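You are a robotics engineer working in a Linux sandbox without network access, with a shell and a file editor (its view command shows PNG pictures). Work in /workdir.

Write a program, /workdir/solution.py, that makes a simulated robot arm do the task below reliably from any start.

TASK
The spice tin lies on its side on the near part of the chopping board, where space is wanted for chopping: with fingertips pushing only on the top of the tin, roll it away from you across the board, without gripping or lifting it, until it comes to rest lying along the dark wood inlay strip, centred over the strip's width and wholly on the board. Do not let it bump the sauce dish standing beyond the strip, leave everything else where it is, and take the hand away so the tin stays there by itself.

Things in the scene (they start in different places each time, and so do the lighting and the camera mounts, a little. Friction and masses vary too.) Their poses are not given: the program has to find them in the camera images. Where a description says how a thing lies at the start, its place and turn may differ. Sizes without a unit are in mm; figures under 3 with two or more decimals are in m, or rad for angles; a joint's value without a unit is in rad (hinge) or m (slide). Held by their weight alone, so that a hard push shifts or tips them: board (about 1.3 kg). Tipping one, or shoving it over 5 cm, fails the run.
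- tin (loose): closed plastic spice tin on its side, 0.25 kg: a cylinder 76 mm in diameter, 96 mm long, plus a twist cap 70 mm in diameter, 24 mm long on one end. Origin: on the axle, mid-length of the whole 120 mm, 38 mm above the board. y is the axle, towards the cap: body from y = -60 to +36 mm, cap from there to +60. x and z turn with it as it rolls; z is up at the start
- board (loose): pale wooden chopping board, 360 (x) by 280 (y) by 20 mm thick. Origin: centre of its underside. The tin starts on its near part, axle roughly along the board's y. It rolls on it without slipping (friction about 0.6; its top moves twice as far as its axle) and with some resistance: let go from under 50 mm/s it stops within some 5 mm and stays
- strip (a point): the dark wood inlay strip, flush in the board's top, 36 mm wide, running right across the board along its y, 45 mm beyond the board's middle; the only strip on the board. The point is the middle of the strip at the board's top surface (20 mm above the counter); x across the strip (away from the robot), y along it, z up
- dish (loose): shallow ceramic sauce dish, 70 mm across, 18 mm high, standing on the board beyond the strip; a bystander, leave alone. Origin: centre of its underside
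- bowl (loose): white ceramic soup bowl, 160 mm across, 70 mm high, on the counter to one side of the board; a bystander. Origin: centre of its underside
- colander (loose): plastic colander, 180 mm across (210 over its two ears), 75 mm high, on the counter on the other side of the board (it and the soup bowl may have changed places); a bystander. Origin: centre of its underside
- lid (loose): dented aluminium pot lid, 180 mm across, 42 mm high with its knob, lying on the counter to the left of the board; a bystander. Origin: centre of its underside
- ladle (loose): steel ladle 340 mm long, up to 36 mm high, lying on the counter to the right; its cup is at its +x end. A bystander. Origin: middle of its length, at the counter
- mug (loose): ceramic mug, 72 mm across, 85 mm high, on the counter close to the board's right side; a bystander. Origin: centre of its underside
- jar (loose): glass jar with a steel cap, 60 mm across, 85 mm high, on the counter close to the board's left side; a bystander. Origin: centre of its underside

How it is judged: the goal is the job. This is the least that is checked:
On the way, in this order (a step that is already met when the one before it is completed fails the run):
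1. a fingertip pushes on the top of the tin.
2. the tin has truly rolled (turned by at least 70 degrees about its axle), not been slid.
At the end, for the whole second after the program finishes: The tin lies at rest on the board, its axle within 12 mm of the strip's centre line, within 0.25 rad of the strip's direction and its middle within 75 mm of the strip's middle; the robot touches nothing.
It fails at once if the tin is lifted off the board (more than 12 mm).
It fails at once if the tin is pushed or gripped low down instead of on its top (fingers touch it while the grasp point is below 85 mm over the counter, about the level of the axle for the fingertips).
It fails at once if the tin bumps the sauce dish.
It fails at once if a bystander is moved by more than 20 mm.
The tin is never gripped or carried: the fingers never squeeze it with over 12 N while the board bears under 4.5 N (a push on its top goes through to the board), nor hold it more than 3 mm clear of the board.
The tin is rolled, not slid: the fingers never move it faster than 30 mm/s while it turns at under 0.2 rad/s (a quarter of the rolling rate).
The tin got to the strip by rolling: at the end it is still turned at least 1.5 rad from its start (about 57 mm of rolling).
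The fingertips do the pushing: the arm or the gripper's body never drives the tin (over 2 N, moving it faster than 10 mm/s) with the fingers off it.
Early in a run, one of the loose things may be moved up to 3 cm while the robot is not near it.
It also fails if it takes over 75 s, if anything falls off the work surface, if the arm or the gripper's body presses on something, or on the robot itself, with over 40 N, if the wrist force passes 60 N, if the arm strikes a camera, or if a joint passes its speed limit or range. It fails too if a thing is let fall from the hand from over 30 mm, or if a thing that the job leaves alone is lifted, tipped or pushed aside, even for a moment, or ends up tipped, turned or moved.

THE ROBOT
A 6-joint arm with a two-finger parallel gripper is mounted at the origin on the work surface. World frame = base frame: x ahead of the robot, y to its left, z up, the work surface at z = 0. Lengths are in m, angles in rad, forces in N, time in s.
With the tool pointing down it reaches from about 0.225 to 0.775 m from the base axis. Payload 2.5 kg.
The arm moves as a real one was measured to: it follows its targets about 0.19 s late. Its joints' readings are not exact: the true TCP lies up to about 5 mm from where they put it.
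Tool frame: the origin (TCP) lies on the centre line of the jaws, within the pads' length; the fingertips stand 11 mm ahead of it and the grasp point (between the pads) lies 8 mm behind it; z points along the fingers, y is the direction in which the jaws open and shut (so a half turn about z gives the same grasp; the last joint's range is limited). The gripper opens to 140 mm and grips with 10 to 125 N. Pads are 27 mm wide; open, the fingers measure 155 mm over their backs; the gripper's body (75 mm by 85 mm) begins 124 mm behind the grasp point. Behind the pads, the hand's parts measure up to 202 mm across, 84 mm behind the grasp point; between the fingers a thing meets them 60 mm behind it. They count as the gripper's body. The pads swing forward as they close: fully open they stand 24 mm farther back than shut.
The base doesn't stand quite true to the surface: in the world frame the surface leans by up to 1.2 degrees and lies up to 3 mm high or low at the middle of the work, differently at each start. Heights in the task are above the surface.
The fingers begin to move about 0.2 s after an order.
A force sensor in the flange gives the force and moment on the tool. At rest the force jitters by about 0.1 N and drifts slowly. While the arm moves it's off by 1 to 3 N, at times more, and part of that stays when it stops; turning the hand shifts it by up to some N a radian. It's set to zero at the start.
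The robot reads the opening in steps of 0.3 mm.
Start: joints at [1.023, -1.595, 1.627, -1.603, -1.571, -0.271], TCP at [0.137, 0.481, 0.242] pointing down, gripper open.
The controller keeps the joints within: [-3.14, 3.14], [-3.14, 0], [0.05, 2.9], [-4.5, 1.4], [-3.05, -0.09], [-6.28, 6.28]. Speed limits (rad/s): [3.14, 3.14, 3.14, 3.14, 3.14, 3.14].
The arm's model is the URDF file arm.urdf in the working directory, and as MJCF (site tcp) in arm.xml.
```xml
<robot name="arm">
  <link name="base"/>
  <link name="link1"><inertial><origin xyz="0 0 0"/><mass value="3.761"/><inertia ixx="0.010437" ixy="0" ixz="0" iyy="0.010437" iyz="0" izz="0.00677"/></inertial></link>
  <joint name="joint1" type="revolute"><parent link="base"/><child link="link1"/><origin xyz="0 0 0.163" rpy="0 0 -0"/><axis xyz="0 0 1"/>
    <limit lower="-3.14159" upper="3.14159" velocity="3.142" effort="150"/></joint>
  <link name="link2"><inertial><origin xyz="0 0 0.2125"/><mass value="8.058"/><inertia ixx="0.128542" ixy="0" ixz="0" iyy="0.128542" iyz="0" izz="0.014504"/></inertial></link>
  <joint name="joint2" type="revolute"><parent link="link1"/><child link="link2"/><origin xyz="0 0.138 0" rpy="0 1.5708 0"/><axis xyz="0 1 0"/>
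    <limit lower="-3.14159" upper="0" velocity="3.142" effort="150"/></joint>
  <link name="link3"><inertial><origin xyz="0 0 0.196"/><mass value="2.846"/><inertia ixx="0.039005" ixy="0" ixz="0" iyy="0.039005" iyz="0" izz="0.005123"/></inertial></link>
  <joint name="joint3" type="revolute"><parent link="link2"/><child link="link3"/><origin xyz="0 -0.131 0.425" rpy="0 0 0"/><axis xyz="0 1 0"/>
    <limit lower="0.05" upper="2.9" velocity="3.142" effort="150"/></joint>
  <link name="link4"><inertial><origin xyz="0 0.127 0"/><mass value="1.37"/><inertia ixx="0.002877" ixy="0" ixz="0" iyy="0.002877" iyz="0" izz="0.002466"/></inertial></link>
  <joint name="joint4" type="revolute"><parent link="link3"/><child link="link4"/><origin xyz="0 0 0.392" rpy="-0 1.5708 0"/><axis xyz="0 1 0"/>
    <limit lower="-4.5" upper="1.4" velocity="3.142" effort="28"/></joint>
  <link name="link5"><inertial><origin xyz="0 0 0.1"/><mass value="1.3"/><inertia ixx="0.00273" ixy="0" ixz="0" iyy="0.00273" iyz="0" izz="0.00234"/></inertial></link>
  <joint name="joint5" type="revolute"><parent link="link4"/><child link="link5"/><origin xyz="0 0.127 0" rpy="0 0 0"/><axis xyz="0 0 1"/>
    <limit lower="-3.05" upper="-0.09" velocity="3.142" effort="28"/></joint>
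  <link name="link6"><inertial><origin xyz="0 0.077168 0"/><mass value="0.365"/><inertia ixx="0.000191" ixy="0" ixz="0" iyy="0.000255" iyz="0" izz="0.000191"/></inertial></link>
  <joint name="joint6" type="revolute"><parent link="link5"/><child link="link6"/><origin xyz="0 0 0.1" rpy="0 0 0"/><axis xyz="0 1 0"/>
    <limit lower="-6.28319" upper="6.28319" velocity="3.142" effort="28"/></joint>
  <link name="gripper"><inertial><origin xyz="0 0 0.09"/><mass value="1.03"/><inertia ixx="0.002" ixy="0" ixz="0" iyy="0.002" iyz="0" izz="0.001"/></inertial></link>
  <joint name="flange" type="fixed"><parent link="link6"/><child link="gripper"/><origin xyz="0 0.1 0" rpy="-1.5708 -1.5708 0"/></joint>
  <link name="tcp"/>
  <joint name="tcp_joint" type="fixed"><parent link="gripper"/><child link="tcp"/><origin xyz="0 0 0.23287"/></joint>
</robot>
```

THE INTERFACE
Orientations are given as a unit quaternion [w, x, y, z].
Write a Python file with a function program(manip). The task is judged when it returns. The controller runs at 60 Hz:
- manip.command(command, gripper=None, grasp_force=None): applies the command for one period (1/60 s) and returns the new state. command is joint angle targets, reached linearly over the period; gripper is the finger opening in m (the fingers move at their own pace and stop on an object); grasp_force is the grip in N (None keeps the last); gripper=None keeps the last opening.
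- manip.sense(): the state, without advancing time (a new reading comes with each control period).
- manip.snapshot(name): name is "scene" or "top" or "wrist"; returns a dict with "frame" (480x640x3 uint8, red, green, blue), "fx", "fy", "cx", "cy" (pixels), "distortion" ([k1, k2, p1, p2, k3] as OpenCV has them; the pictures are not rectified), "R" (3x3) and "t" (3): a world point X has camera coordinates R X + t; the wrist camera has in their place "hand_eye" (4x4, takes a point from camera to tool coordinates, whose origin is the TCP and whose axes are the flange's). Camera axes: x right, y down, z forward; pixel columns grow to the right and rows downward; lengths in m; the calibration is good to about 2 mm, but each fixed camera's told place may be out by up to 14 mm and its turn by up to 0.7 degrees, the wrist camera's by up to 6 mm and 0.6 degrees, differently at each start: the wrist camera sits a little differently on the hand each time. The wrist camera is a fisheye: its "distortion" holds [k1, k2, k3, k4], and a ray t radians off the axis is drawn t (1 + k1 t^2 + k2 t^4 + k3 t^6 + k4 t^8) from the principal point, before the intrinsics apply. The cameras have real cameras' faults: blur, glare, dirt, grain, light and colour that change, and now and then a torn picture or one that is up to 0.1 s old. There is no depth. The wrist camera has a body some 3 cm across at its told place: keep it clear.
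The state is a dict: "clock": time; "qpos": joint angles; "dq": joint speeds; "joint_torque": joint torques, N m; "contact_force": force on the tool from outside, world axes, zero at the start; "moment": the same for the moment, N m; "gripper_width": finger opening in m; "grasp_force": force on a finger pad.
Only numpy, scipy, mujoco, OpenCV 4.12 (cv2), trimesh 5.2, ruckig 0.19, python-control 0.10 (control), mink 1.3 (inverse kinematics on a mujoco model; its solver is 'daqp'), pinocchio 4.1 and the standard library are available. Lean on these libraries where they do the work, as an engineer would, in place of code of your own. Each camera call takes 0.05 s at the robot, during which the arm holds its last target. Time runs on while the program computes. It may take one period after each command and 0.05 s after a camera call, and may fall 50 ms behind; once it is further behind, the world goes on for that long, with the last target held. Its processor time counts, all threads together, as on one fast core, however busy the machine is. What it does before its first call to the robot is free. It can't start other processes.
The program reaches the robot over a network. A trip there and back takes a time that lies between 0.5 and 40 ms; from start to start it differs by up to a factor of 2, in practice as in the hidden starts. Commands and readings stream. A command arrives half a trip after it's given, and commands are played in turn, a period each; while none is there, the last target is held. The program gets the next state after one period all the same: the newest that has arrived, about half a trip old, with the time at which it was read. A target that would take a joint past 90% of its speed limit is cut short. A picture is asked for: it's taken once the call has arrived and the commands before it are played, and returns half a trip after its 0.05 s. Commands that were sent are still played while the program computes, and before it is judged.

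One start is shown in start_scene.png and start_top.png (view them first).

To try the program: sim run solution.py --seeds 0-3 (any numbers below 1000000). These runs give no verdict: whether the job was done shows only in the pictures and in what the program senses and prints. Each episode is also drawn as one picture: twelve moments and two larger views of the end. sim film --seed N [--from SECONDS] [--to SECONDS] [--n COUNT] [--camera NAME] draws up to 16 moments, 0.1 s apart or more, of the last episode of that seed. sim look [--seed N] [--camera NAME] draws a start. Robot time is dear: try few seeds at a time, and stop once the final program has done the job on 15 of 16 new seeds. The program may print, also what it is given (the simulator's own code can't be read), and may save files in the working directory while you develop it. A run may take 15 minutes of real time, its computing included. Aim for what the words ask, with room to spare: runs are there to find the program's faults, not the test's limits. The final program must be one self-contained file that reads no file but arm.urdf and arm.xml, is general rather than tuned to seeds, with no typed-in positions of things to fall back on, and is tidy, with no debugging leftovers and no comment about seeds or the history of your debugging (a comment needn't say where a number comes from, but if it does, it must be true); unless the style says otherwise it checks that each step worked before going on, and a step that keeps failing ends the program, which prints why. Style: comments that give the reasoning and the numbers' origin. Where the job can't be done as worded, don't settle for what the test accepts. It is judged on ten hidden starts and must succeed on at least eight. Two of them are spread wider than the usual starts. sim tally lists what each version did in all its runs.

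View /workdir/start_scene.png

View /workdir/start_top.png

```bash
cd /workdir; ls -la; cat arm.xml; sim --help; nproc
```

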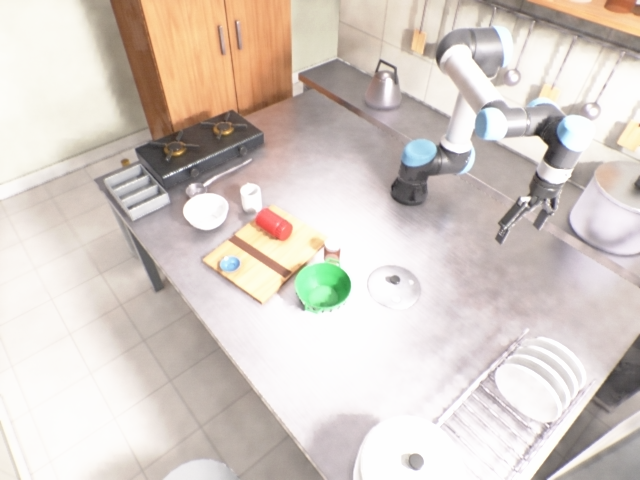

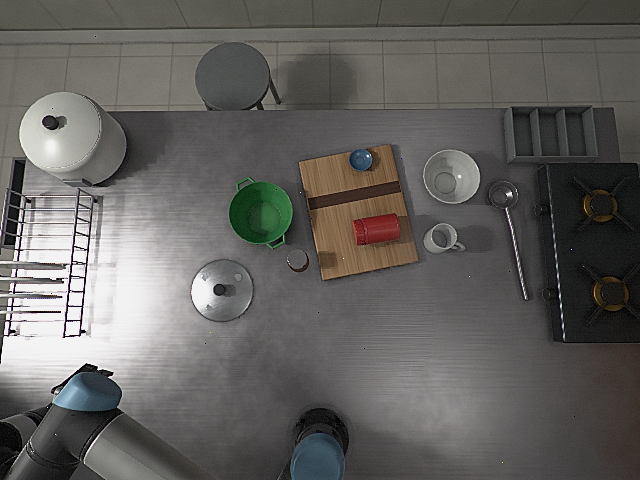

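```text
total 832
drwxr-xr-x  3 agent agent   4096 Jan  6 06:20 .
drwxr-xr-x 23 root  root    4096 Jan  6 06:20 ..
-rw-r--r--  1 agent agent   2854 Jan  1  1970 arm.urdf
-rw-r--r--  1 agent agent   1910 Jan  1  1970 arm.xml
drwxr-xr-x  2 agent agent   4096 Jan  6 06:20 pics
-rw-r--r--  1 agent agent 354753 Jan  1  1970 start_scene.png
-rw-r--r--  1 agent agent 471062 Jan  1  1970 start_top.png
<mujoco model="arm">
  <compiler angle="radian" eulerseq="XYZ"/>
  <worldbody>
    <body name="link1" pos="0 0 0.163" euler="0 0 -0">
      <joint name="joint1" axis="0 0 1" range="-3.14159 3.14159" armature="2.92"/>
      <inertial pos="0 0 0" mass="3.761" fullinertia="0.010437 0.010437 0.00677 0 0 0"/>
      <body name="link2" pos="0 0.138 0" euler="0 1.5708 0">
        <joint name="joint2" axis="0 1 0" range="-3.14159 0" armature="2.93"/>
        <inertial pos="0 0 0.2125" mass="8.058" fullinertia="0.128542 0.128542 0.014504 0 0 0"/>
        <body name="link3" pos="0 -0.131 0.425" euler="0 0 0">
          <joint name="joint3" axis="0 1 0" range="0.05 2.9" armature="2.59"/>
          <inertial pos="0 0 0.196" mass="2.846" fullinertia="0.039005 0.039005 0.005123 0 0 0"/>
          <body name="link4" pos="0 0 0.392" euler="-0 1.5708 0">
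            <joint name="joint4" axis="0 1 0" range="-4.5 1.4" armature="0.304"/>
            <inertial pos="0 0.127 0" mass="1.37" fullinertia="0.002877 0.002877 0.002466 0 0 0"/>
            <body name="link5" pos="0 0.127 0" euler="0 0 0">
              <joint name="joint5" axis="0 0 1" range="-3.05 -0.09" armature="0.299"/>
              <inertial pos="0 0 0.1" mass="1.3" fullinertia="0.00273 0.00273 0.00234 0 0 0"/>
              <body name="link6" pos="0 0 0.1" euler="0 0 0">
                <joint name="joint6" axis="0 1 0" range="-6.28319 6.28319" armature="0.292"/>
                <inertial pos="0 0.077168 0" mass="0.365" fullinertia="0.000191 0.000255 0.000191 0 0 0"/>
                <body name="gripper" pos="0 0.1 0" euler="-1.5708 -1.5708 0">
                  <inertial pos="0 0 0.090" mass="1.03" diaginertia="0.002 0.002 0.001"/>
                  <site name="tcp" pos="0 0 0.23287"/>
                </body>
              </body>
            </body>
          </body>
        </body>
      </body>
    </body>
  </worldbody>
</mujoco>usage: sim [-h] {run,look,film,tally} ...

positional arguments:
  {run,look,film,tally}

options:
  -h, --help            show this help message and exit
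4
```

```bash
cd /workdir; sim run --help; sim look --help; sim film --help; for s in 1 2 3 4 5 6 7 8; do sim look --seed $s --camera top; done; sim look --seed 1 --camera wrist; ls pics
```

```text
usage: sim run [-h] [--seeds SEEDS] [--film] program

positional arguments:
  program

options:
  -h, --help     show this help message and exit
  --seeds SEEDS
  --film
usage: sim look [-h] [--seed SEED] [--camera CAMERA]

options:
  -h, --help       show this help message and exit
  --seed SEED
  --camera CAMERA
usage: sim film [-h] [--seed SEED] [--from START] [--to STOP] [--n N]
                [--camera CAMERA]

options:
  -h, --help       show this help message and exit
  --seed SEED
  --from START
  --to STOP
  --n N
  --camera CAMERA
picture: /workdir/pics/look_1.png
picture: /workdir/pics/look_2.png
picture: /workdir/pics/look_3.png
picture: /workdir/pics/look_4.png
picture: /workdir/pics/look_5.png
picture: /workdir/pics/look_6.png
picture: /workdir/pics/look_7.png
picture: /workdir/pics/look_8.png
picture: /workdir/pics/look_9.png
look_1.png
look_2.png
look_3.png
look_4.png
look_5.png
look_6.png
look_7.png
look_8.png
look_9.png
```

```bash
cd /workdir; python3 -c "
import cv2,numpy as np
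I=[cv2.imread(f'pics/look_{i}.png') for i in range(1,10)]
print([i.shape for i in I])
cv2.imwrite('m.png',np.vstack([np.hstack(I[k*3:k*3+3]) for k in range(3)]))"
```

View /workdir/m.png

```text
[(480, 640, 3), (480, 640, 3), (480, 640, 3), (480, 640, 3), (480, 640, 3), (480, 640, 3), (480, 640, 3), (480, 640, 3), (480, 640, 3)]
```

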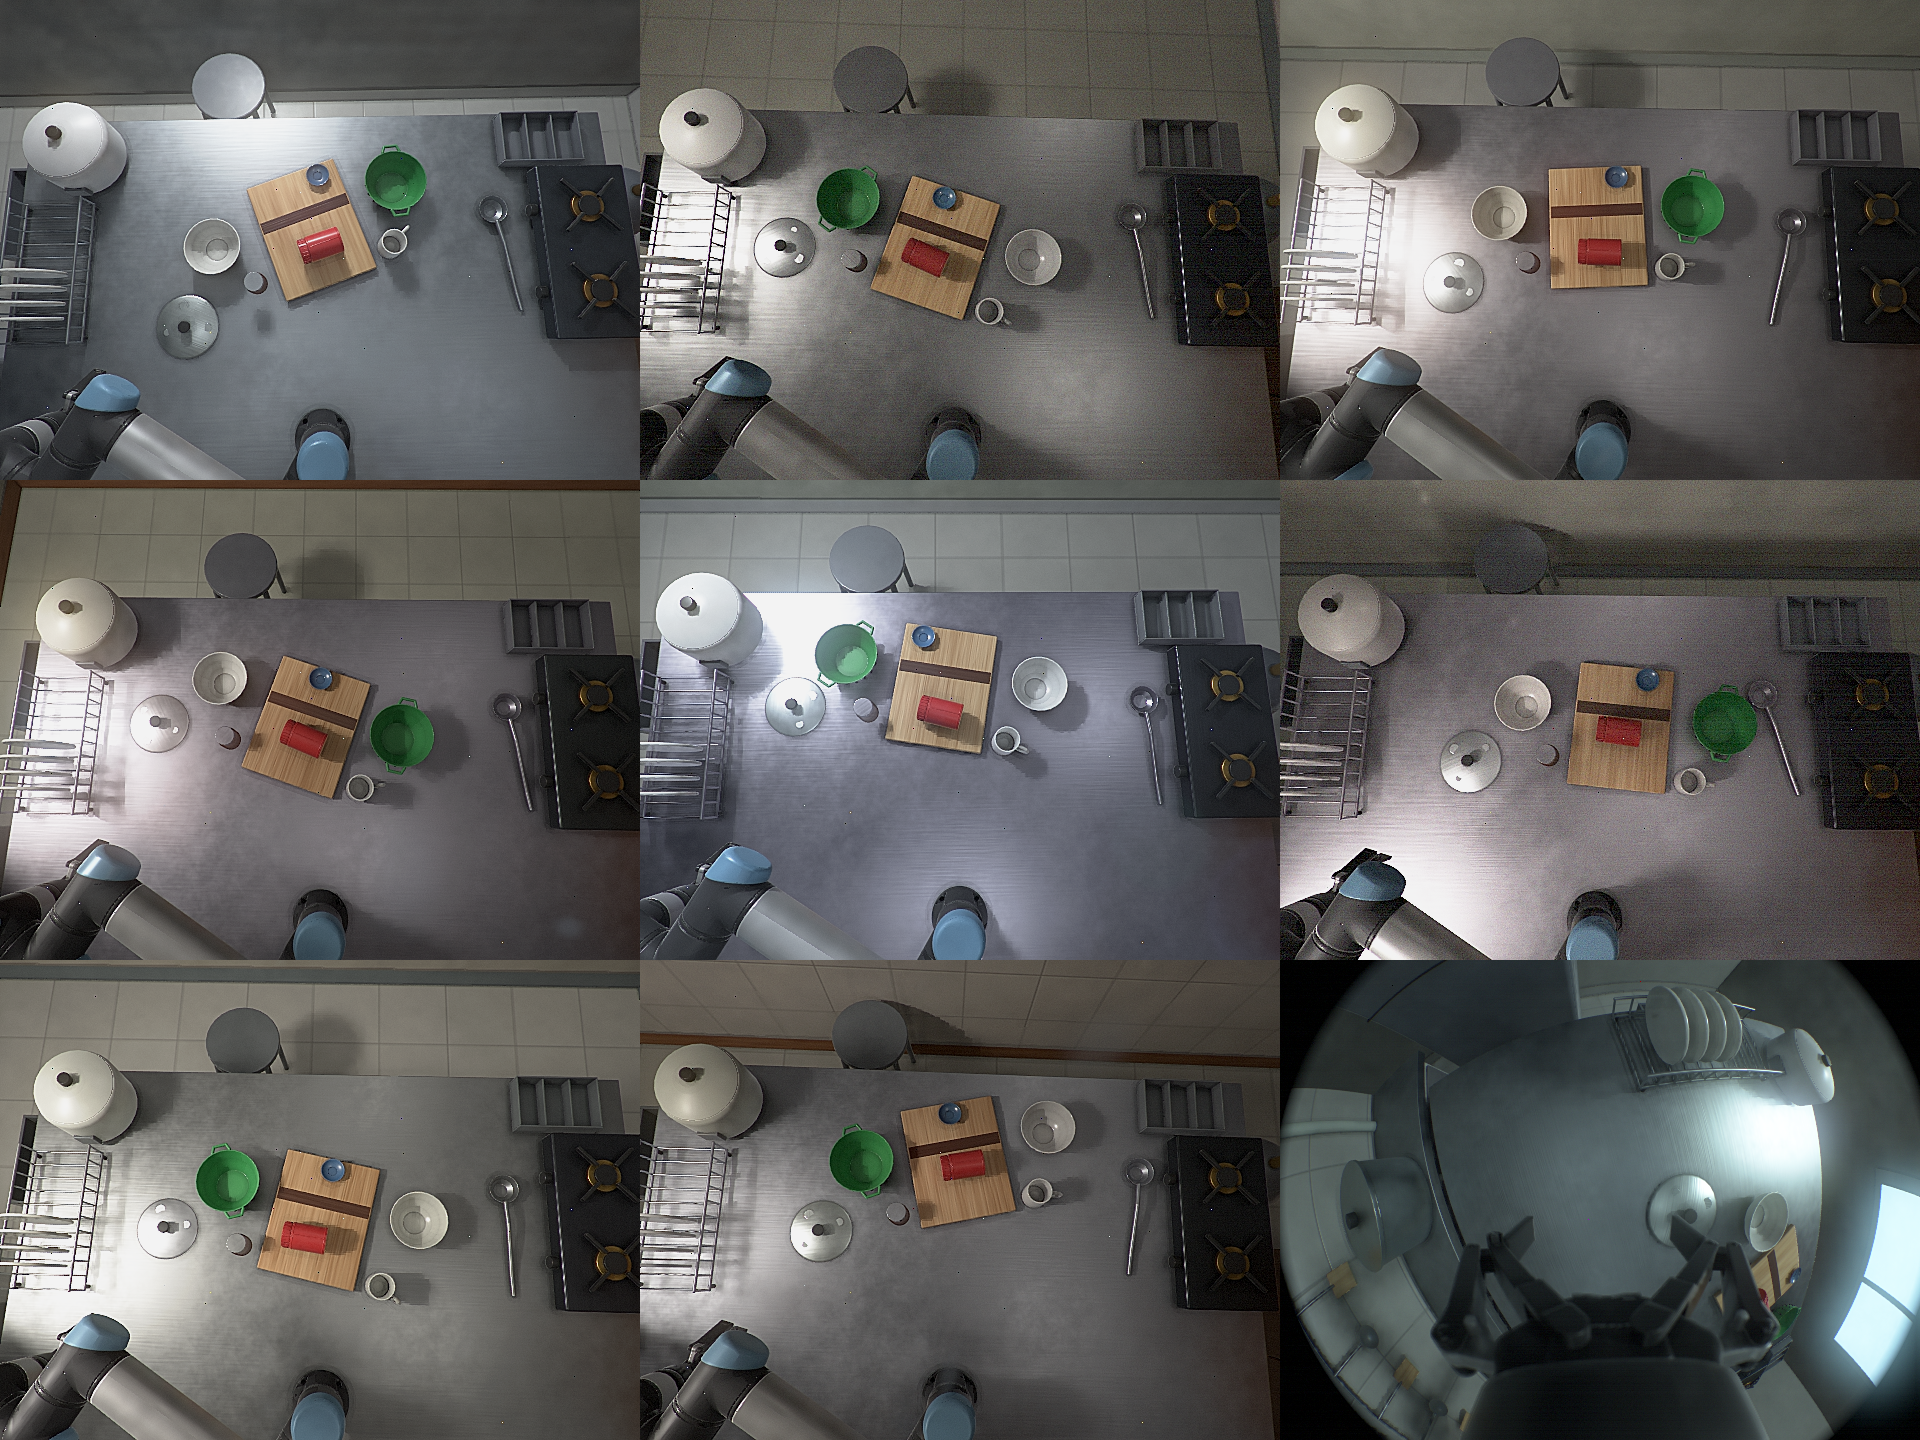

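```bash
cd /workdir; mkdir -p d; cat > ex1.py <<'E'
import numpy as np, cv2, mujoco, mink, pickle, time
from scipy.spatial.transform import Rotation as Ro
M=mujoco.MjModel.from_xml_path('arm.xml'); cfg=mink.Configuration(M)
task=mink.FrameTask('tcp','site',1.0,1.0)
def fk(q):
    cfg.update(np.array(q)); return cfg.get_transform_frame_to_world('tcp','site').as_matrix()
def ik(T,q,n=30):
    cfg.update(np.array(q)); task.set_target(mink.SE3.from_matrix(T))
    for _ in range(n):
        v=mink.solve_ik(cfg,[task],1.0,'daqp',damping=1e-6); cfg.integrate_inplace(v,1.0)
        if np.abs(v).max()<1e-6: break
    return cfg.q.copy()
def pose(p,yaw):
    T=np.eye(4); c,s=np.cos(yaw),np.sin(yaw); T[:3,:3]=[[c,s,0],[s,-c,0],[0,0,-1]]; T[:3,3]=p; return T
def program(m):
    D=[];L=[]
    s=m.sense(); q=np.array(s['qpos']); T=fk(q); print(T)
    top=m.snapshot('top'); w=m.snapshot('wrist'); D+=[('top',top,q),('wrist',w,q)]
    for x in (top,w): print({k:v for k,v in x.items() if k!='frame'})
    K=np.array([[top['fx'],0,top['cx']],[0,top['fy'],top['cy']],[0,0,1]])
    f=cv2.GaussianBlur(top['frame'],(3,3),0).astype(float)
    mk=((f[...,0]>2*f[...,1])&(f[...,0]>70)).astype(np.uint8)
    n,lab,st,ce=cv2.connectedComponentsWithStats(mk); k=1+st[1:,4].argmax()
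    uv=np.argwhere(lab==k)[:,::-1].astype(float)
    r=cv2.undistortPoints(uv[:,None],K,np.array(top['distortion']))[:,0]; R=np.array(top['R']); C=-R.T@np.array(top['t'])
    r=np.c_[r,np.ones(len(r))]@R; P=C+r*((0.058-C[2])/r[:,2])[:,None]
    c=P.mean(0); a=np.linalg.svd(P[:,:2]-c[:2],full_matrices=False)[2][0]; a*=np.sign(a[1]); yaw=np.arctan2(a[1],a[0])-np.pi/2
    print(c,yaw,C)
    cur=np.r_[T[:3,3],np.arctan2(T[1,0],T[0,0])]
    he=np.array(w['hand_eye']); ty=yaw if he[0,3]>0 else yaw+np.pi
    ty=cur[3]+(ty-cur[3]+1+np.pi)%(2*np.pi)-np.pi-1
    def step(x,g=0.0):
        nonlocal q
        q=ik(pose(x[:3],x[3]),q); s=m.command(q,gripper=g); L.append(np.r_[s['clock'],x,fk(s['qpos'])[:3,3],s['contact_force'],s['moment'],s['gripper_width']]); return s
    def go(x,t,g=0.0):
        nonlocal cur
        x=np.array(x);n=int(t*60)
        for i in range(1,n+1):
            u=i/n; step(cur+(x-cur)*(10*u**3-15*u**4+6*u**5),g)
        cur=x
        for i in range(30): s=step(x,g)
        return s
    def snap():
        for n in('wrist','top','scene'): D.append((n,m.snapshot(n),np.array(m.sense()['qpos'])))
    go([c[0],c[1],.22,ty],3.5); snap(); print(q)
    go([c[0],c[1],.17,ty+1.57],2); snap()
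    go([c[0],c[1],.17,ty-1.57],3); snap()
    go([c[0],c[1],.17,ty],2); snap()
    go([c[0],c[1],.17,ty],.5,0.04); snap()
    go([c[0],c[1],.13,ty],1.0); snap()
    f0=np.mean([step(cur)['contact_force'] for _ in range(15)],0)
    while cur[2]>0.092:
        cur[2]-=0.005/60; s=step(cur)
        if s['contact_force'][2]-f0[2]>3: break
    print('touch',cur); go(cur,.3); snap()
    d=np.array([np.cos(yaw),np.sin(yaw),0,0])
    go(cur+0.02*d,1.5); snap()
    go(cur+[0,0,.03,0],1); snap()
    pickle.dump((D,np.array(L)),open('d/ex1.pkl','wb'))
E
sim run ex1.py --seeds 1
```

```text
seed 1: ran (27.55 s, 0.1 s of it while the program computed)
  peaks (forces smoothed over 0.04 s; joint_speed as a share of its limit): {'wrist_N': 10.79, 'joint_speed': 0.61}
  printed:
    [[ 2.73275642e-01  9.61935769e-01  4.75456148e-06  1.36635848e-01]
     [ 9.61935769e-01 -2.73275642e-01 -6.05291674e-06  4.80976272e-01]
     [-4.52321127e-06  6.22769747e-06 -1.00000000e+00  2.42192724e-01]
     [ 0.00000000e+00  0.00000000e+00  0.00000000e+00  1.00000000e+00]]
    {'fx': 412.50666666666666, 'fy': 412.50666666666666, 'cx': 319.5, 'cy': 239.5, 'distortion': array([-0.,  0.,  0.,  0.,  0.]), 'R': array([[-0.01970674, -0.99977099, -0.00834358],
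           [-0.98483539,  0.02084971, -0.17223398],
           [ 0.1723685 ,  0.00482288, -0.98502073]]), 't': array([0.02531804, 0.53212318, 1.13384666])}
    {'fx': 213.0, 'fy': 213.1, 'cx': 319.5, 'cy': 239.5, 'distortion': array([-0.0129, -0.0052,  0.    ,  0.    ]), 'hand_eye': array([[ 3.07189590e-04, -9.78103111e-01, -2.08120663e-01,
             6.84981646e-02],
           [ 9.99999467e-01,  9.53300994e-05,  1.02799384e-03,
            -6.27550915e-03],
           [-9.85643810e-04, -2.08120868e-01,  9.78102619e-01,
            -2.12769863e-01],
           [ 0.00000000e+00,  0.00000000e+00,  0.00000000e+00,
             1.00000000e+00]])}
    [0.50576397 0.00838768 0.058     ] 0.32010735740924257 [0.32911323 0.00874922 1.2087234 ]
    [-0.25152783 -1.57706258  1.66677479 -1.6605139  -1.57079324 -0.57163152]
    touch [0.50576397 0.00838768 0.106      0.32010736]
seed 1 drawn, picture: /workdir/pics/film_1_1.png
1 run
```

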